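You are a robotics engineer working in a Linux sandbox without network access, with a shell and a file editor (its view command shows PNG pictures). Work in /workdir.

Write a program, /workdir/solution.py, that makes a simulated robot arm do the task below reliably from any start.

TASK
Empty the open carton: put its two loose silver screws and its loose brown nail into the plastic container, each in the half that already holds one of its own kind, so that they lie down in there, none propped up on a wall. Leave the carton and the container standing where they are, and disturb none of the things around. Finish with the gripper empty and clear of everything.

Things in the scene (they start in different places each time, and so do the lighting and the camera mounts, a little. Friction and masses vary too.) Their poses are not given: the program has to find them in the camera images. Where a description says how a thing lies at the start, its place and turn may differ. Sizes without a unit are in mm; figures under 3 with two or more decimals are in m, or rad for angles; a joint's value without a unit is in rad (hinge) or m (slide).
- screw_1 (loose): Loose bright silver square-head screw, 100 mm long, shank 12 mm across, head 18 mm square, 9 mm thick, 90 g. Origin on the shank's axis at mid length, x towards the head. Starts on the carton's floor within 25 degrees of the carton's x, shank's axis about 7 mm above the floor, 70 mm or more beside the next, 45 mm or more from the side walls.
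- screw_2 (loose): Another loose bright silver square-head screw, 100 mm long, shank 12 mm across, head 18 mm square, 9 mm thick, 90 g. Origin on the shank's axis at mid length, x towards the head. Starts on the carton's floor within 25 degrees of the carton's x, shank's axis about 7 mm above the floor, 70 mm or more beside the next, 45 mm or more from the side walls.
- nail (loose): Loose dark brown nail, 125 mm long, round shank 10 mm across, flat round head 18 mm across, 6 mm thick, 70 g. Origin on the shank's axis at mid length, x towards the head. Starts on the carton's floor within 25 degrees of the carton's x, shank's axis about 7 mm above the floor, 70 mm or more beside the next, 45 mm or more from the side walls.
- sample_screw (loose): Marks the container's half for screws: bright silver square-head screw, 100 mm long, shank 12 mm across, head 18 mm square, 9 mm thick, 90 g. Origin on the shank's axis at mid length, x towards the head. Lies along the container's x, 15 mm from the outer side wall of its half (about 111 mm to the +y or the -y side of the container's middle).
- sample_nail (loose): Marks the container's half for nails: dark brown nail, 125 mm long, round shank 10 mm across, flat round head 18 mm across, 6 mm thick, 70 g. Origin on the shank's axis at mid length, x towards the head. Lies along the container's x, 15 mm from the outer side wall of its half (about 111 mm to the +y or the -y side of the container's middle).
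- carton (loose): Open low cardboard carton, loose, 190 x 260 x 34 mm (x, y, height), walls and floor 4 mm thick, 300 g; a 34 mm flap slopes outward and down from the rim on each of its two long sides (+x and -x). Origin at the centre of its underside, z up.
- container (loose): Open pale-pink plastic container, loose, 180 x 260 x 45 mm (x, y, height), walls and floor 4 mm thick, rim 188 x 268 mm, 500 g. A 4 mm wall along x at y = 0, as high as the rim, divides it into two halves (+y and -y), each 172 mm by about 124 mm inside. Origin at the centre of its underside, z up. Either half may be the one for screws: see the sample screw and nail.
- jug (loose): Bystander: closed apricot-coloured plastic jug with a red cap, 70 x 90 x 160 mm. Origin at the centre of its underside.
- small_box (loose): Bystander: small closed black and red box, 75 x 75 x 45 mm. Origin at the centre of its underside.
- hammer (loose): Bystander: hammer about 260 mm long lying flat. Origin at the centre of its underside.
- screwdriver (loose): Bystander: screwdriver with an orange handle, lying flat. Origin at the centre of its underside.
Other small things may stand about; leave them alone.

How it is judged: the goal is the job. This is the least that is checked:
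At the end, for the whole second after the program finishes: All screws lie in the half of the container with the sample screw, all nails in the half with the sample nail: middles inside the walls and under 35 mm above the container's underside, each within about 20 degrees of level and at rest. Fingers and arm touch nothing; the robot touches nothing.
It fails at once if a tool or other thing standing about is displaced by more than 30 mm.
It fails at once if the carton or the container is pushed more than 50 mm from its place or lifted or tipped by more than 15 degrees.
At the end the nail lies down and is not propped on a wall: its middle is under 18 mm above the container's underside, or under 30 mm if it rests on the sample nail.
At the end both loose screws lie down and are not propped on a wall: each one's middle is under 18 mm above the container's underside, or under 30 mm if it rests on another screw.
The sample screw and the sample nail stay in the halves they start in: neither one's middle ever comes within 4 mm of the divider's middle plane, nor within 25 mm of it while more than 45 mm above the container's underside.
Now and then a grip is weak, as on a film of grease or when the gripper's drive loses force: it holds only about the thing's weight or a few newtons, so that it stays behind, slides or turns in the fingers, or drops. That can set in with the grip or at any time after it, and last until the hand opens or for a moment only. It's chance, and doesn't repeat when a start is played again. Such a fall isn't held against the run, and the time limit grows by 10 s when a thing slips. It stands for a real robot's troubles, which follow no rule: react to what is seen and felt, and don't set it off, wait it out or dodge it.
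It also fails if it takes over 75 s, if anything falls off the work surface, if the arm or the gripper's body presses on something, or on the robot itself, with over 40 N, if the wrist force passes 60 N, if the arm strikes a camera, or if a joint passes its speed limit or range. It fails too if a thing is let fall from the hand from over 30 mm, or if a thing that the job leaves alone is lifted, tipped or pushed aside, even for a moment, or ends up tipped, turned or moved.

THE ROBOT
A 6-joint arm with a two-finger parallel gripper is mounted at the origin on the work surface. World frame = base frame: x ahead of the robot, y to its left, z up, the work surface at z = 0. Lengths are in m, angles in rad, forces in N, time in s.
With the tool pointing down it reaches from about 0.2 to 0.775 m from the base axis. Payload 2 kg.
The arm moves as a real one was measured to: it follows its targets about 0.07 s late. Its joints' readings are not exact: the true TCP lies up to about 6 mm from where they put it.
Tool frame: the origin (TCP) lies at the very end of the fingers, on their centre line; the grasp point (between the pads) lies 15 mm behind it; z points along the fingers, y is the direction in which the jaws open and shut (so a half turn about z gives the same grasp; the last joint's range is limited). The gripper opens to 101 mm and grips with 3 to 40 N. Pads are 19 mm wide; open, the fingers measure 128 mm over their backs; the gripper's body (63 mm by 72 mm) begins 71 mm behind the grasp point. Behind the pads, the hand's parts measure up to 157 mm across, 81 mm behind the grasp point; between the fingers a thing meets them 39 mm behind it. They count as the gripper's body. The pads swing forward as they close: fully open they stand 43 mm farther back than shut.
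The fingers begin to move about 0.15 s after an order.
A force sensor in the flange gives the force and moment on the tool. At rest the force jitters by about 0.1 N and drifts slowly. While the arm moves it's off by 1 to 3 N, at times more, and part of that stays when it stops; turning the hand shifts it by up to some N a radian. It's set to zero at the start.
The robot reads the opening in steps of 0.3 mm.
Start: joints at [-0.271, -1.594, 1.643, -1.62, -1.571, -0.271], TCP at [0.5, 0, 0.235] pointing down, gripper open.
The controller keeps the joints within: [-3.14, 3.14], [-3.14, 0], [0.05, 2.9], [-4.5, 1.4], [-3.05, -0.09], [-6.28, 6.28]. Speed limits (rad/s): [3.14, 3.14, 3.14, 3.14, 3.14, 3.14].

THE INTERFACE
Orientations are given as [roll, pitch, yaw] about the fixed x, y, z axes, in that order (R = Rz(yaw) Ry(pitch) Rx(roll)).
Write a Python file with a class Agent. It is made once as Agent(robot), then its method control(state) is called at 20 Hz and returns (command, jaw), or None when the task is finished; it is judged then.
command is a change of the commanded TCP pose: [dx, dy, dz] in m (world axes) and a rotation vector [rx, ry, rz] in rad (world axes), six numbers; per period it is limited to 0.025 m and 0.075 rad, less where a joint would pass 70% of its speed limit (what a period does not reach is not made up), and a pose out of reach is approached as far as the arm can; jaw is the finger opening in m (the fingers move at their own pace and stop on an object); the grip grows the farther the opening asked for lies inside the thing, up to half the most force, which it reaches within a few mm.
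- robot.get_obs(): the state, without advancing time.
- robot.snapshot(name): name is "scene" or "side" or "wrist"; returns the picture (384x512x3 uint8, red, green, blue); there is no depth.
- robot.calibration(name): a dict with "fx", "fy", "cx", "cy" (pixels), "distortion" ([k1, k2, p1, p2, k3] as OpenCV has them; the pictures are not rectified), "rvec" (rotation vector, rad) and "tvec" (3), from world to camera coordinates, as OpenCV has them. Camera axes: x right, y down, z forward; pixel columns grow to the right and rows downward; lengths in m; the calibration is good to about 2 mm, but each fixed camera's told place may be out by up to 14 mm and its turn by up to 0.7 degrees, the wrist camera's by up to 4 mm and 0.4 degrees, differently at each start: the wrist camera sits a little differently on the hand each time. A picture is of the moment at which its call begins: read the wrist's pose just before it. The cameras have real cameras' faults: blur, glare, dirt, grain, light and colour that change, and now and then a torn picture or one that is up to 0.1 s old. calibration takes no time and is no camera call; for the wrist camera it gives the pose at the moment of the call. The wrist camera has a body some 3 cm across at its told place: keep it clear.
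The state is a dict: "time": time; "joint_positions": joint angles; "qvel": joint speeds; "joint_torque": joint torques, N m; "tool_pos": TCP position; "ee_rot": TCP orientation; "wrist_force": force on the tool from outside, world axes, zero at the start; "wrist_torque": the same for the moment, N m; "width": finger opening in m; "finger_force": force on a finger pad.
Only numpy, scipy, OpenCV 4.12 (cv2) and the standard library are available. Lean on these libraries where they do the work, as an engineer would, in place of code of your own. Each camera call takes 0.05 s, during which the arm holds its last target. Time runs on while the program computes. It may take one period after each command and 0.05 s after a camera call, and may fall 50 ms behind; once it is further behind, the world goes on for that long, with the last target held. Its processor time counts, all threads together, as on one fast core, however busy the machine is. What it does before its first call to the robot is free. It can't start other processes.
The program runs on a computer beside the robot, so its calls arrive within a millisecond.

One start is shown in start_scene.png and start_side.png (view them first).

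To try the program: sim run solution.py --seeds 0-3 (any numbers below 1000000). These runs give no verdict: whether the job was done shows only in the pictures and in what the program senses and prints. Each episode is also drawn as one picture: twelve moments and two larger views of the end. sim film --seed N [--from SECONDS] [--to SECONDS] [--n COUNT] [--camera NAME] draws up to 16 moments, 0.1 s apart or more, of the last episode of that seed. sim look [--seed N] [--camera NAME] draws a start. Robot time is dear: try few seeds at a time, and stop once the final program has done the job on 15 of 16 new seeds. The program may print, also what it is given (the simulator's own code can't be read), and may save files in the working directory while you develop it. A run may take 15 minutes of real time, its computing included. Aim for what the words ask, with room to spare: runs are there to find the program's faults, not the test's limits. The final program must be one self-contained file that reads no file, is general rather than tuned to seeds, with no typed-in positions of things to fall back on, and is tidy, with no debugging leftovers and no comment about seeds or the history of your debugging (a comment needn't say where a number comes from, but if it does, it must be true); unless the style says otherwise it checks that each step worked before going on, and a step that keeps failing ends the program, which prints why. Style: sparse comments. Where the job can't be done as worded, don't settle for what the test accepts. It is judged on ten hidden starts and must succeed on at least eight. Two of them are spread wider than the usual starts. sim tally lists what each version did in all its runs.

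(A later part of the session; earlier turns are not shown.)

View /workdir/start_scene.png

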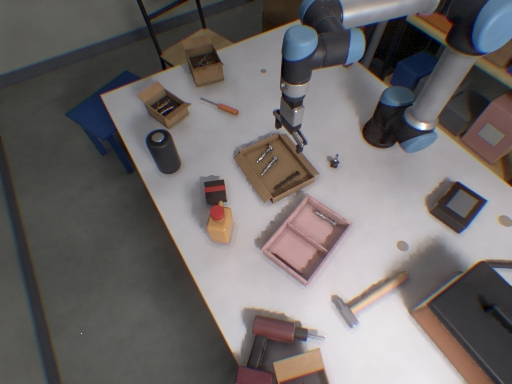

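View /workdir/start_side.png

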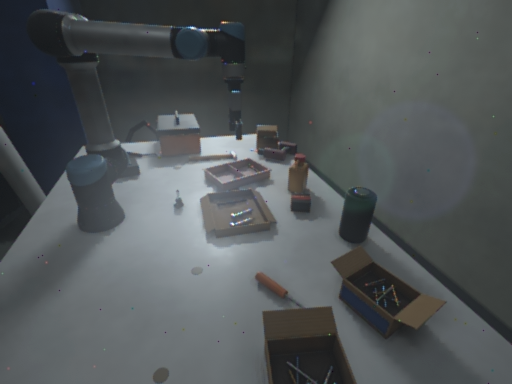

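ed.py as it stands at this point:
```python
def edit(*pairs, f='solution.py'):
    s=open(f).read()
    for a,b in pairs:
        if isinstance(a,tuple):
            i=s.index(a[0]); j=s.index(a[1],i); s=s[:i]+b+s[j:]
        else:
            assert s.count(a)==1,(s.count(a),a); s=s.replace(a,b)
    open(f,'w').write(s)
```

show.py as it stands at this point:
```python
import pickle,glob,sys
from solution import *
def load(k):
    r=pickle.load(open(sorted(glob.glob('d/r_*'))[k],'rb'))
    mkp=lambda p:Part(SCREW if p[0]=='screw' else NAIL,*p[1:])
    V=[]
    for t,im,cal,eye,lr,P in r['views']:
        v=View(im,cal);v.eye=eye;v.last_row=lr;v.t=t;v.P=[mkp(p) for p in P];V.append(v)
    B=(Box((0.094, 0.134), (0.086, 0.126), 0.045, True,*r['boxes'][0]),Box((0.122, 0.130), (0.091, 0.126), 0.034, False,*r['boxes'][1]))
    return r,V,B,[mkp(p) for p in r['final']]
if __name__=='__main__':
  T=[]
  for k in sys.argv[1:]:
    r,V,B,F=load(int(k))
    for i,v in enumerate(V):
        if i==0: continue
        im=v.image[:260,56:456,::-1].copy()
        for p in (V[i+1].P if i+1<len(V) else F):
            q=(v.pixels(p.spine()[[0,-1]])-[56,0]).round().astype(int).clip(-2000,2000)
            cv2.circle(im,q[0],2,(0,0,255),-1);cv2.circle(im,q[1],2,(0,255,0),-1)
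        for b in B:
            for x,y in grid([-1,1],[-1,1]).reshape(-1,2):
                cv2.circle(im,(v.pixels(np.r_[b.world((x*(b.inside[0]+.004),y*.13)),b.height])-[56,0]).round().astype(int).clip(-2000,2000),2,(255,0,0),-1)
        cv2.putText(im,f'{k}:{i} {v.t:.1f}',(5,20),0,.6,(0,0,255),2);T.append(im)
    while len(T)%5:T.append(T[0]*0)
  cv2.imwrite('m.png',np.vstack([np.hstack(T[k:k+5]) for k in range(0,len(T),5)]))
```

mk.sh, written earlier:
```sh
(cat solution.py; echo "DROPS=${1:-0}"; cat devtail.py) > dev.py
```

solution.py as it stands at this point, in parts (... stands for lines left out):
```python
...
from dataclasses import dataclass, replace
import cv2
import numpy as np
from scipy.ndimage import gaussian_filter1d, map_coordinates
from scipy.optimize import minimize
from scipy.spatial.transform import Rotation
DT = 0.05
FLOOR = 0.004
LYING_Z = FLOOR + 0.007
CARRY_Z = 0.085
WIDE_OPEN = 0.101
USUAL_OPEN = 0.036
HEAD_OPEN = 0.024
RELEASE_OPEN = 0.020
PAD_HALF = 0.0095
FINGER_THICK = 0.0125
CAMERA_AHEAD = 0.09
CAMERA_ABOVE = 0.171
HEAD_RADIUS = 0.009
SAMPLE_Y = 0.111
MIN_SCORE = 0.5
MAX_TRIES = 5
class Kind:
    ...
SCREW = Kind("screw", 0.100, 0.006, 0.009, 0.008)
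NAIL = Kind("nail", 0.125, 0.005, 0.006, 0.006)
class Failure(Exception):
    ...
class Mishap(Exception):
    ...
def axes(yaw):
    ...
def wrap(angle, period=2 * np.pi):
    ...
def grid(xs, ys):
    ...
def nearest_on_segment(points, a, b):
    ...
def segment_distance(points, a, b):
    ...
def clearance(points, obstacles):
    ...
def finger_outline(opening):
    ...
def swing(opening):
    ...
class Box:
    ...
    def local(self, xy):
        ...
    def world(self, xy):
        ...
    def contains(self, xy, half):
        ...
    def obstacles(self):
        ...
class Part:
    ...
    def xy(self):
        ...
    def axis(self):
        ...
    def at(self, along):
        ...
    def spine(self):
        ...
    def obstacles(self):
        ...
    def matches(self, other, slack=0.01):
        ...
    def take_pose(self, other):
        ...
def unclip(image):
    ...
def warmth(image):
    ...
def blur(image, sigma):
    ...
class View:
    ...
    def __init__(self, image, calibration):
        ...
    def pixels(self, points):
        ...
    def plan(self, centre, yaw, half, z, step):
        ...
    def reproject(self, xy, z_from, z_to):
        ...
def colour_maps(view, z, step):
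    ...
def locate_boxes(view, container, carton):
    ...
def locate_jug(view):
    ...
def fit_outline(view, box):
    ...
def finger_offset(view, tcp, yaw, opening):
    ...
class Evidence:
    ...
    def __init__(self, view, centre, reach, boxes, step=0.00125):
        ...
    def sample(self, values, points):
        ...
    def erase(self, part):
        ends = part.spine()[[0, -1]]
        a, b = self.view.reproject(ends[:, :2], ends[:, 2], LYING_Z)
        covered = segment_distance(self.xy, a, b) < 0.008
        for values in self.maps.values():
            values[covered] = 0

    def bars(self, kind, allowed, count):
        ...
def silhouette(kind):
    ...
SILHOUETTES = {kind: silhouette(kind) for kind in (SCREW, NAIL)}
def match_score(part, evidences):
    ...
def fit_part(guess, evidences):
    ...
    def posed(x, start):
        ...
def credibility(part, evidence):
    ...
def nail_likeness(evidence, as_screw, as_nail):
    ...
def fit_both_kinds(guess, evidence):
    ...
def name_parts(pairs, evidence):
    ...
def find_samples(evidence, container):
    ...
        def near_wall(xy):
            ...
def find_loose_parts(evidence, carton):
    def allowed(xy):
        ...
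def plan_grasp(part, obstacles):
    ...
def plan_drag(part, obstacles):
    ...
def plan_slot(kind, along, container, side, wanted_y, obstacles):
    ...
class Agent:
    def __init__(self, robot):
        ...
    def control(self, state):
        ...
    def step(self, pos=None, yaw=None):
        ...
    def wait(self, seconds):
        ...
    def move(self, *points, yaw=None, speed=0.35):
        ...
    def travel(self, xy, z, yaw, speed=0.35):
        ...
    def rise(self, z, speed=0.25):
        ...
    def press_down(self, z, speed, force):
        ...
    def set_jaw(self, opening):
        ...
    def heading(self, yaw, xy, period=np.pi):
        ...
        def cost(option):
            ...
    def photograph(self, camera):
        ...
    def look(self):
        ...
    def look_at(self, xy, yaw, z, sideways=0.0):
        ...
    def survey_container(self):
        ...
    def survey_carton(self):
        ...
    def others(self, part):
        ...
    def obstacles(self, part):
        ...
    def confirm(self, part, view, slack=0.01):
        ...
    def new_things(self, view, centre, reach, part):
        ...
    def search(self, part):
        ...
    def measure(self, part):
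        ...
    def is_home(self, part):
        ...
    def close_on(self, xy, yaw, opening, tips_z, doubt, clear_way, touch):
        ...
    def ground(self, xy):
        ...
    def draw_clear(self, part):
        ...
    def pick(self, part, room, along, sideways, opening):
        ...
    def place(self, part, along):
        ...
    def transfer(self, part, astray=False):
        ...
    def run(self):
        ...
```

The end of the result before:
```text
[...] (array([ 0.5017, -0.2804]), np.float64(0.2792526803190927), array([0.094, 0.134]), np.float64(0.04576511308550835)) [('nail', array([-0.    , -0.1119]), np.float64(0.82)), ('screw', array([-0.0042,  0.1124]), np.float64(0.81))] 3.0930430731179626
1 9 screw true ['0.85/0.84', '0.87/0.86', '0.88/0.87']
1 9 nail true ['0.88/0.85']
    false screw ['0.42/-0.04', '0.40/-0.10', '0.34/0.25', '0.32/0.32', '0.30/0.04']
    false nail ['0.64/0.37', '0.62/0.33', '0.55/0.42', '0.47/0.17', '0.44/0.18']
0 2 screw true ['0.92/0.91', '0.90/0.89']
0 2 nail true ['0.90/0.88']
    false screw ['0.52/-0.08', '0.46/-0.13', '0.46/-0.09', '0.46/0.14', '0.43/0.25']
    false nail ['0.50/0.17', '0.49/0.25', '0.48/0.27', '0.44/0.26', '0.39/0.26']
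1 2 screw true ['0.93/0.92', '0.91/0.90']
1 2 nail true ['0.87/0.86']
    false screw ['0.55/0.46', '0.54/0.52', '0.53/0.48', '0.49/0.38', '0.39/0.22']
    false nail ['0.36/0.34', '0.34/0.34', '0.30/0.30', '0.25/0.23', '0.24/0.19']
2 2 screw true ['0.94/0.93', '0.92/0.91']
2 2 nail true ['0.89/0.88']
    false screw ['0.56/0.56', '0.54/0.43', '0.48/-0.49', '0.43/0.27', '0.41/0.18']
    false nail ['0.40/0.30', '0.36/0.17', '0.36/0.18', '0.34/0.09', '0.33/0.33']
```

```bash
cd /workdir; python3 - <<'E'
from ed import edit
edit(('        covered = segment_distance(self.xy, a, b) < 0.008\n','        covered = (segment_distance(self.xy, a, b) < 0.009) | (np.linalg.norm(self.xy - b, axis=-1) < 0.013)\n'))
E
sh mk.sh 2; sim run dev.py --seeds 1,6,20 ; python3 show.py -3 -2 -1
```

View /workdir/m.png

```text
seed 1: ran (44.13 s, 2.88 s of it while the program computed)
  peaks (forces smoothed over 0.04 s; joint_speed as a share of its limit): {'wrist_N': 27.3, 'joint_speed': 0.47}
  printed:
     outline [0.5215 0.1346] 3.07 [0.0935 0.133 ] 0.043
     named [('nail', 0.55), ('screw', 0.84)] 1.25
     outline [ 0.5902 -0.2544] 0.68 [0.119  0.1285] 0.063
     named [('screw', 0.94), ('screw', 0.93), ('nail', 0.9)] 2.03
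     5.2 confirm screw True 0.93 off 3.4
     grasp [0.012 0.008 0.    0.036]
     8.5 held screw 0.0105 18.3 table -0.004062770338823771
    10.2 s, screw: it slipped from the fingers
     10.9 confirm screw True 0.86 off 2.7
      cand 0.84/0.84  cand 0.34/0.32  cand 0.45/0.23  cand 0.37/0.20  cand 0.84/0.84  cand 0.84/0.84
     10.9 found [0.5187 0.047  0.011 ] 0.0 cont [-0.0038  0.0877] cart [0.1341 0.2791] True
     12.9 confirm nail True 0.89 off 3.2
     grasp [0.013  0.0045 0.     0.036 ]
     15.8 held nail 0.0083 18.1 table -0.003932095137570002
    17.1 s, nail: it slipped from the fingers
     17.8 confirm screw True 0.86 off 1.4
     17.8 confirm screw True 0.87 off 0.5
      cand 0.82/0.77  cand 0.65/0.42  cand 0.82/0.77  cand 0.28/0.28  cand 0.65/0.42  cand 0.23/0.22
     17.8 found [0.5433 0.124  0.011 ] 0.0 cont [-0.0229  0.0092] cart [0.2016 0.3235] False
     19.9 measured 0.85 [0.5459 0.1232 0.0142] 0.06 cont [-0.0256  0.0097] cart [0.2032 0.3213] False
     grasp [ 0.009   0.0045 -0.004   0.036 ]
     23.0 held nail 0.0144 22.2 table -0.0038612851216194895
     26.8 confirm nail True 0.88 off 2.3
     29.0 confirm screw True 0.93 off 4.7
     grasp [0.012 0.008 0.    0.036]
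     31.9 held screw 0.0105 18.4 table -0.004291384651233647
     36.7 confirm screw False 0.70 off 25.6
    36.7 s, screw: it does not lie where it was put
     37.5 confirm nail False 0.06 off 18.2
     37.5 confirm screw False 0.01 off 3.0
     37.5 confirm screw False 0.67 off 12.8
     37.5 confirm nail True 0.79 off 2.1
      cand 0.85/0.82  cand 0.71/0.70  cand 0.66/0.27  cand 0.64/0.63  cand 0.47/0.46  cand 0.53/-0.04
     37.5 found [0.5219 0.1185 0.011 ] 0.0 cont [-0.0019  0.0162] cart [0.1815 0.3327] True
     39.6 measured 0.85 [0.5233 0.1185 0.0092] 0.11 cont [-0.0034  0.016 ] cart [0.1827 0.3319] True
     40.5 confirm screw True 0.85 off 0.5
     40.5 confirm screw False 0.80 off 67.7
     40.5 confirm nail True 0.84 off 0.2
     41.3 confirm screw False 0.01 off 12.2
     41.3 confirm screw True 0.82 off 2.5
     41.3 confirm nail True 0.81 off 4.6
      cand 0.76/0.76  cand 0.55/0.55  cand 0.54/0.32  cand 0.43/0.43  cand 0.54/0.09  cand 0.55/0.30
     41.3 found [0.4924 0.0971 0.011 ] 0.0 cont [0.026  0.0395] cart [0.1452 0.3347] True
     42.6 confirm screw True 0.84 off 2.3
     42.6 confirm screw True 0.75 off 1.7
     42.6 confirm nail True 0.84 off 5.2
    Done: all three parts lie in their halves.
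     eye [ 0.      0.0024 -0.0022] [np.float64(0.0024000000000000002), np.float64(0.0024000000000000002), np.float64(0.0024000000000000002)] table -0.004291384651233647 [('nail', array([-0.0019, -0.1109])), ('screw', array([0.0029, 0.1137])), ('screw', array([-0.003 ,  0.0164])), ('screw', array([0.0242, 0.0397])), ('nail', array([ 0.0027, -0.0518]))]
seed 6: ran (57.32 s, 4.22 s of it while the program computed)
  peaks (forces smoothed over 0.04 s; joint_speed as a share of its limit): {'wrist_N': 18.68, 'joint_speed': 0.58}
  printed:
     outline [ 0.5804 -0.2462] 2.66 [0.0945 0.1335] 0.043
     named [('screw', 0.67), ('nail', 0.87)] 2.31
     outline [0.6134 0.0784] 1.48 [0.119 0.129] 0.054
     named [('screw', 0.94), ('screw', 0.93), ('nail', 0.8)] 2.12
     5.2 confirm screw True 0.91 off 1.8
     grasp [0.012 0.008 0.    0.036]
    8.2 s, screw: it slipped from the fingers
     9.4 confirm screw True 0.94 off 2.2
     9.4 confirm nail True 0.85 off 2.4
      cand 0.93/0.92  cand 0.93/0.92  cand 0.93/0.92  cand 0.93/0.92  cand 0.40/0.09  cand 0.50/0.12
     9.4 found [0.6098 0.0674 0.011 ] -0.0 cont [ 0.1188 -0.2917] cart [-0.0113  0.0026] False
     10.8 confirm screw True 0.91 off 0.2
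     grasp [0.012 0.008 0.    0.036]
     13.7 held screw 0.0105 18.5 table -0.003945258478666671
    15.0 s, screw: it slipped from the fingers
     15.7 confirm screw True 0.62 off 14.4
      cand 0.68/0.65  cand 0.41/0.22  cand 0.48/-0.11  cand 0.42/-0.24  cand 0.42/0.07  cand 0.53/0.45
     15.7 found [ 0.608 -0.127  0.011] 0.0 cont [ 0.0306 -0.1184] cart [-0.2051 -0.0125] True
     17.7 measured 0.72 [ 0.6095 -0.1284  0.0137] 0.04 cont [ 0.0287 -0.1179] cart [-0.2064 -0.0141] True
     19.3 confirm nail True 0.89 off 2.3
     grasp [0.013  0.0045 0.     0.036 ]
     22.2 held nail 0.0083 18.1 table -0.0037781574000508144
    23.3 s, nail: it slipped from the fingers
     24.1 confirm screw True 0.67 off 11.2
     24.1 confirm screw True 0.55 off 13.4
      cand 0.83/0.81  cand 0.83/0.81  cand 0.83/0.81  cand 0.83/0.81  cand 0.33/0.31  cand 0.44/0.28
     24.1 found [ 0.6022 -0.1709  0.011 ] -0.0 cont [ 0.0155 -0.0768] cart [-0.2494 -0.0106] False
     26.2 measured 0.75 [ 0.6026 -0.1721  0.0046] 0.07 cont [ 0.0145 -0.0759] cart [-0.2505 -0.0111] False
     grasp [0.009  0.0375 0.     0.028 ]
     29.4 held nail 0.0086 17.4 table -0.004198146844659297
     33.8 confirm nail True 0.85 off 1.1
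     35.6 confirm screw True 0.93 off 4.4
     grasp [0.012 0.008 0.    0.036]
     38.5 held screw 0.0105 18.4 table -0.0041689533841780205
     43.5 confirm screw True 0.83 off 1.7
     44.3 confirm screw True 0.82 off 0.8
     44.3 confirm screw False 0.43 off 3.5
     44.3 confirm nail True 0.91 off 0.8
     45.2 confirm screw True 0.68 off 1.6
     45.2 confirm screw True 0.87 off 2.3
      cand 0.77/0.73  cand 0.57/0.30  cand 0.34/0.23  cand 0.43/-0.17  cand 0.77/0.73  cand 0.43/0.09
     45.2 found [ 0.614  -0.1291  0.011 ] 0.0 cont [ 0.0243 -0.1194] cart [-0.2067 -0.0187] True
     47.3 measured 0.75 [ 0.6091 -0.1289  0.0152] 0.01 cont [ 0.0287 -0.1172] cart [-0.2069 -0.0138] True
     48.5 confirm screw True 0.80 off 2.1
     48.5 confirm screw False 0.42 off 16.7
     48.5 confirm nail True 0.91 off 0.3
     49.4 confirm screw True 0.68 off 0.9
     49.4 confirm screw True 0.87 off 2.6
      cand 0.77/0.72  cand 0.50/0.02  cand 0.52/0.11  cand 0.37/0.22  cand 0.42/0.09  cand 0.77/0.72
     49.4 found [ 0.6164 -0.13    0.011 ] 0.0 cont [ 0.0218 -0.1196] cart [-0.2074 -0.0212] True
     51.5 measured 0.75 [ 0.608  -0.1285  0.015 ] -0.05 cont [ 0.0299 -0.1171] cart [-0.2066 -0.0126] True
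     52.7 confirm screw True 0.82 off 2.5
     52.7 confirm screw False 0.44 off 15.2
     52.7 confirm nail True 0.91 off 0.5
     53.6 confirm screw True 0.68 off 0.5
     53.6 confirm screw True 0.87 off 2.1
      cand 0.78/0.74  cand 0.54/0.13  cand 0.53/0.07  cand 0.36/0.21  cand 0.78/0.74  cand 0.40/0.13
     53.6 found [ 0.618  -0.1308  0.011 ] 0.0 cont [ 0.0199 -0.1197] cart [-0.208  -0.0229] True
     55.7 measured 0.73 [ 0.6082 -0.1285  0.0153] -0.05 cont [ 0.0297 -0.1172] cart [-0.2066 -0.0129] True
    Stopped: could not confirm that all parts lie in their halves
     eye [ 0.     -0.0012  0.    ] [np.float64(-0.0012000000000000001), None, np.float64(-0.0012000000000000001)] table -0.0041689533841780205 [('screw', array([ 0.0033, -0.1053])), ('nail', array([0.0057, 0.1106])), ('screw', array([-0.0006, -0.0412])), ('screw', array([ 0.0297, -0.1172])), ('nail', array([0.0003, 0.0526]))]
seed 20: ran (36.57 s, 6.27 s of it while the program computed)
  peaks (forces smoothed over 0.04 s; joint_speed as a share of its limit): {'wrist_N': 13.17, 'joint_speed': 0.32}
  printed:
     outline [0.5225 0.1531] 0.19 [0.094  0.1335] 0.046
     named [('screw', 0.87), ('nail', 0.83)] 2.21
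     outline [ 0.4822 -0.1673] 0.47 [0.119  0.1285] 0.064
     named [('screw', 0.94), ('screw', 0.93), ('nail', 0.89)] 2.19
     4.6 confirm screw True 0.95 off 0.3
     grasp [0.012 0.008 0.    0.036]
     7.9 held screw 0.0105 18.1 table -0.003586368037494991
    9.1 s, screw: it slipped from the fingers
     9.9 confirm screw True 0.81 off 1.0
      cand 0.46/0.25  cand 0.42/0.41  cand 0.30/0.18  cand 0.38/0.17  cand 0.36/0.02  cand 0.30/0.21 11.2 confirm screw True 0.86 off 1.5
     11.2 confirm nail True 0.85 off 1.0
      cand 0.38/0.25  cand 0.37/-0.03  cand 0.34/0.04  cand 0.29/0.28  cand 0.27/0.20  cand 0.31/0.15 13.1 confirm screw True 0.92 off 0.4
     13.1 confirm nail True 0.88 off 0.2
      cand 0.68/0.66  cand 0.68/0.66  cand 0.68/0.66  cand 0.28/0.16  cand 0.34/0.32  cand 0.27/0.14
     13.1 found [0.5228 0.0146 0.011 ] -0.0 cont [-0.026  -0.1361] cart [0.1188 0.1436] False
    15.4 s, screw: it does not show clearly from close by
     16.4 confirm screw True 0.84 off 2.3
     16.4 confirm nail True 0.68 off 4.6
      cand 0.55/0.44  cand 0.29/0.14  cand 0.43/0.34  cand 0.41/0.39  cand 0.30/0.18  cand 0.25/0.12 17.7 confirm screw True 0.87 off 2.1
     17.7 confirm nail True 0.85 off 0.2
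      cand 0.38/0.25  cand 0.39/0.00  cand 0.34/0.13  cand 0.30/0.29  cand 0.33/0.15  cand 0.26/0.19 19.6 confirm screw True 0.93 off 0.0
     19.6 confirm nail True 0.88 off 4.5
      cand 0.67/0.65  cand 0.67/0.65  cand 0.67/0.65  cand 0.28/0.15  cand 0.35/0.27  cand 0.32/0.12
     19.6 found [0.5243 0.015  0.011 ] -0.0 cont [-0.0245 -0.136 ] cart [0.1203 0.1433] False
    21.9 s, screw: it does not show clearly from close by
     22.9 confirm screw True 0.85 off 2.7
     22.9 confirm nail True 0.67 off 3.6
      cand 0.59/0.51  cand 0.32/0.32  cand 0.43/0.20  cand 0.38/0.37  cand 0.59/0.51  cand 0.20/0.08 24.2 confirm screw True 0.86 off 2.8
     24.2 confirm nail True 0.84 off 0.2
      cand 0.38/0.26  cand 0.40/0.14  cand 0.36/0.11  cand 0.33/0.14  cand 0.29/0.26  cand 0.26/0.20 26.1 confirm screw True 0.93 off 0.3
     26.1 confirm nail True 0.89 off 4.0
      cand 0.67/0.66  cand 0.67/0.65  cand 0.67/0.65  cand 0.28/0.23  cand 0.37/0.27  cand 0.32/0.14
     26.1 found [0.5234 0.0147 0.011 ] -0.0 cont [-0.0254 -0.1361] cart [0.1194 0.1434] False
    28.4 s, screw: it does not show clearly from close by
     29.4 confirm screw True 0.85 off 2.5
     29.4 confirm nail True 0.68 off 5.1
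      cand 0.56/0.43  cand 0.29/0.18  cand 0.56/0.43  cand 0.42/0.24  cand 0.41/0.39  cand 0.30/0.30 30.8 confirm screw True 0.87 off 2.4
     30.8 confirm nail True 0.85 off 0.0
      cand 0.39/0.26  cand 0.39/0.13  cand 0.35/0.14  cand 0.29/0.26  cand 0.33/0.14  cand 0.28/0.11 32.7 confirm screw True 0.93 off 0.3
     32.7 confirm nail True 0.89 off 5.0
      cand 0.65/0.63  cand 0.56/0.42  cand 0.65/0.64  cand 0.28/0.23  cand 0.37/0.29  cand 0.34/0.23
     32.7 found [0.5234 0.0145 0.011 ] -0.0 cont [-0.0255 -0.1362] cart [0.1192 0.1433] False
    35.0 s, screw: it does not show clearly from close by
    Stopped: the screw is not in place after 5 tries
     eye [ 0.     -0.0004 -0.0007] [np.float64(-0.0006000000000000001), np.float64(-0.0004), np.float64(-0.0004)] table -0.003586368037494991 [('screw', array([-0.0031, -0.1083])), ('nail', array([-0.0007,  0.1115])), ('screw', array([-0.0255, -0.1362])), ('screw', array([-0.0892, -0.3813])), ('nail', array([-0.1294, -0.2398]))]
seed 1 drawn, picture: /workdir/pics/film_8_1.png
seed 6 drawn, picture: /workdir/pics/film_8_6.png
seed 20 drawn, picture: /workdir/pics/film_8_20.png
3 run
```

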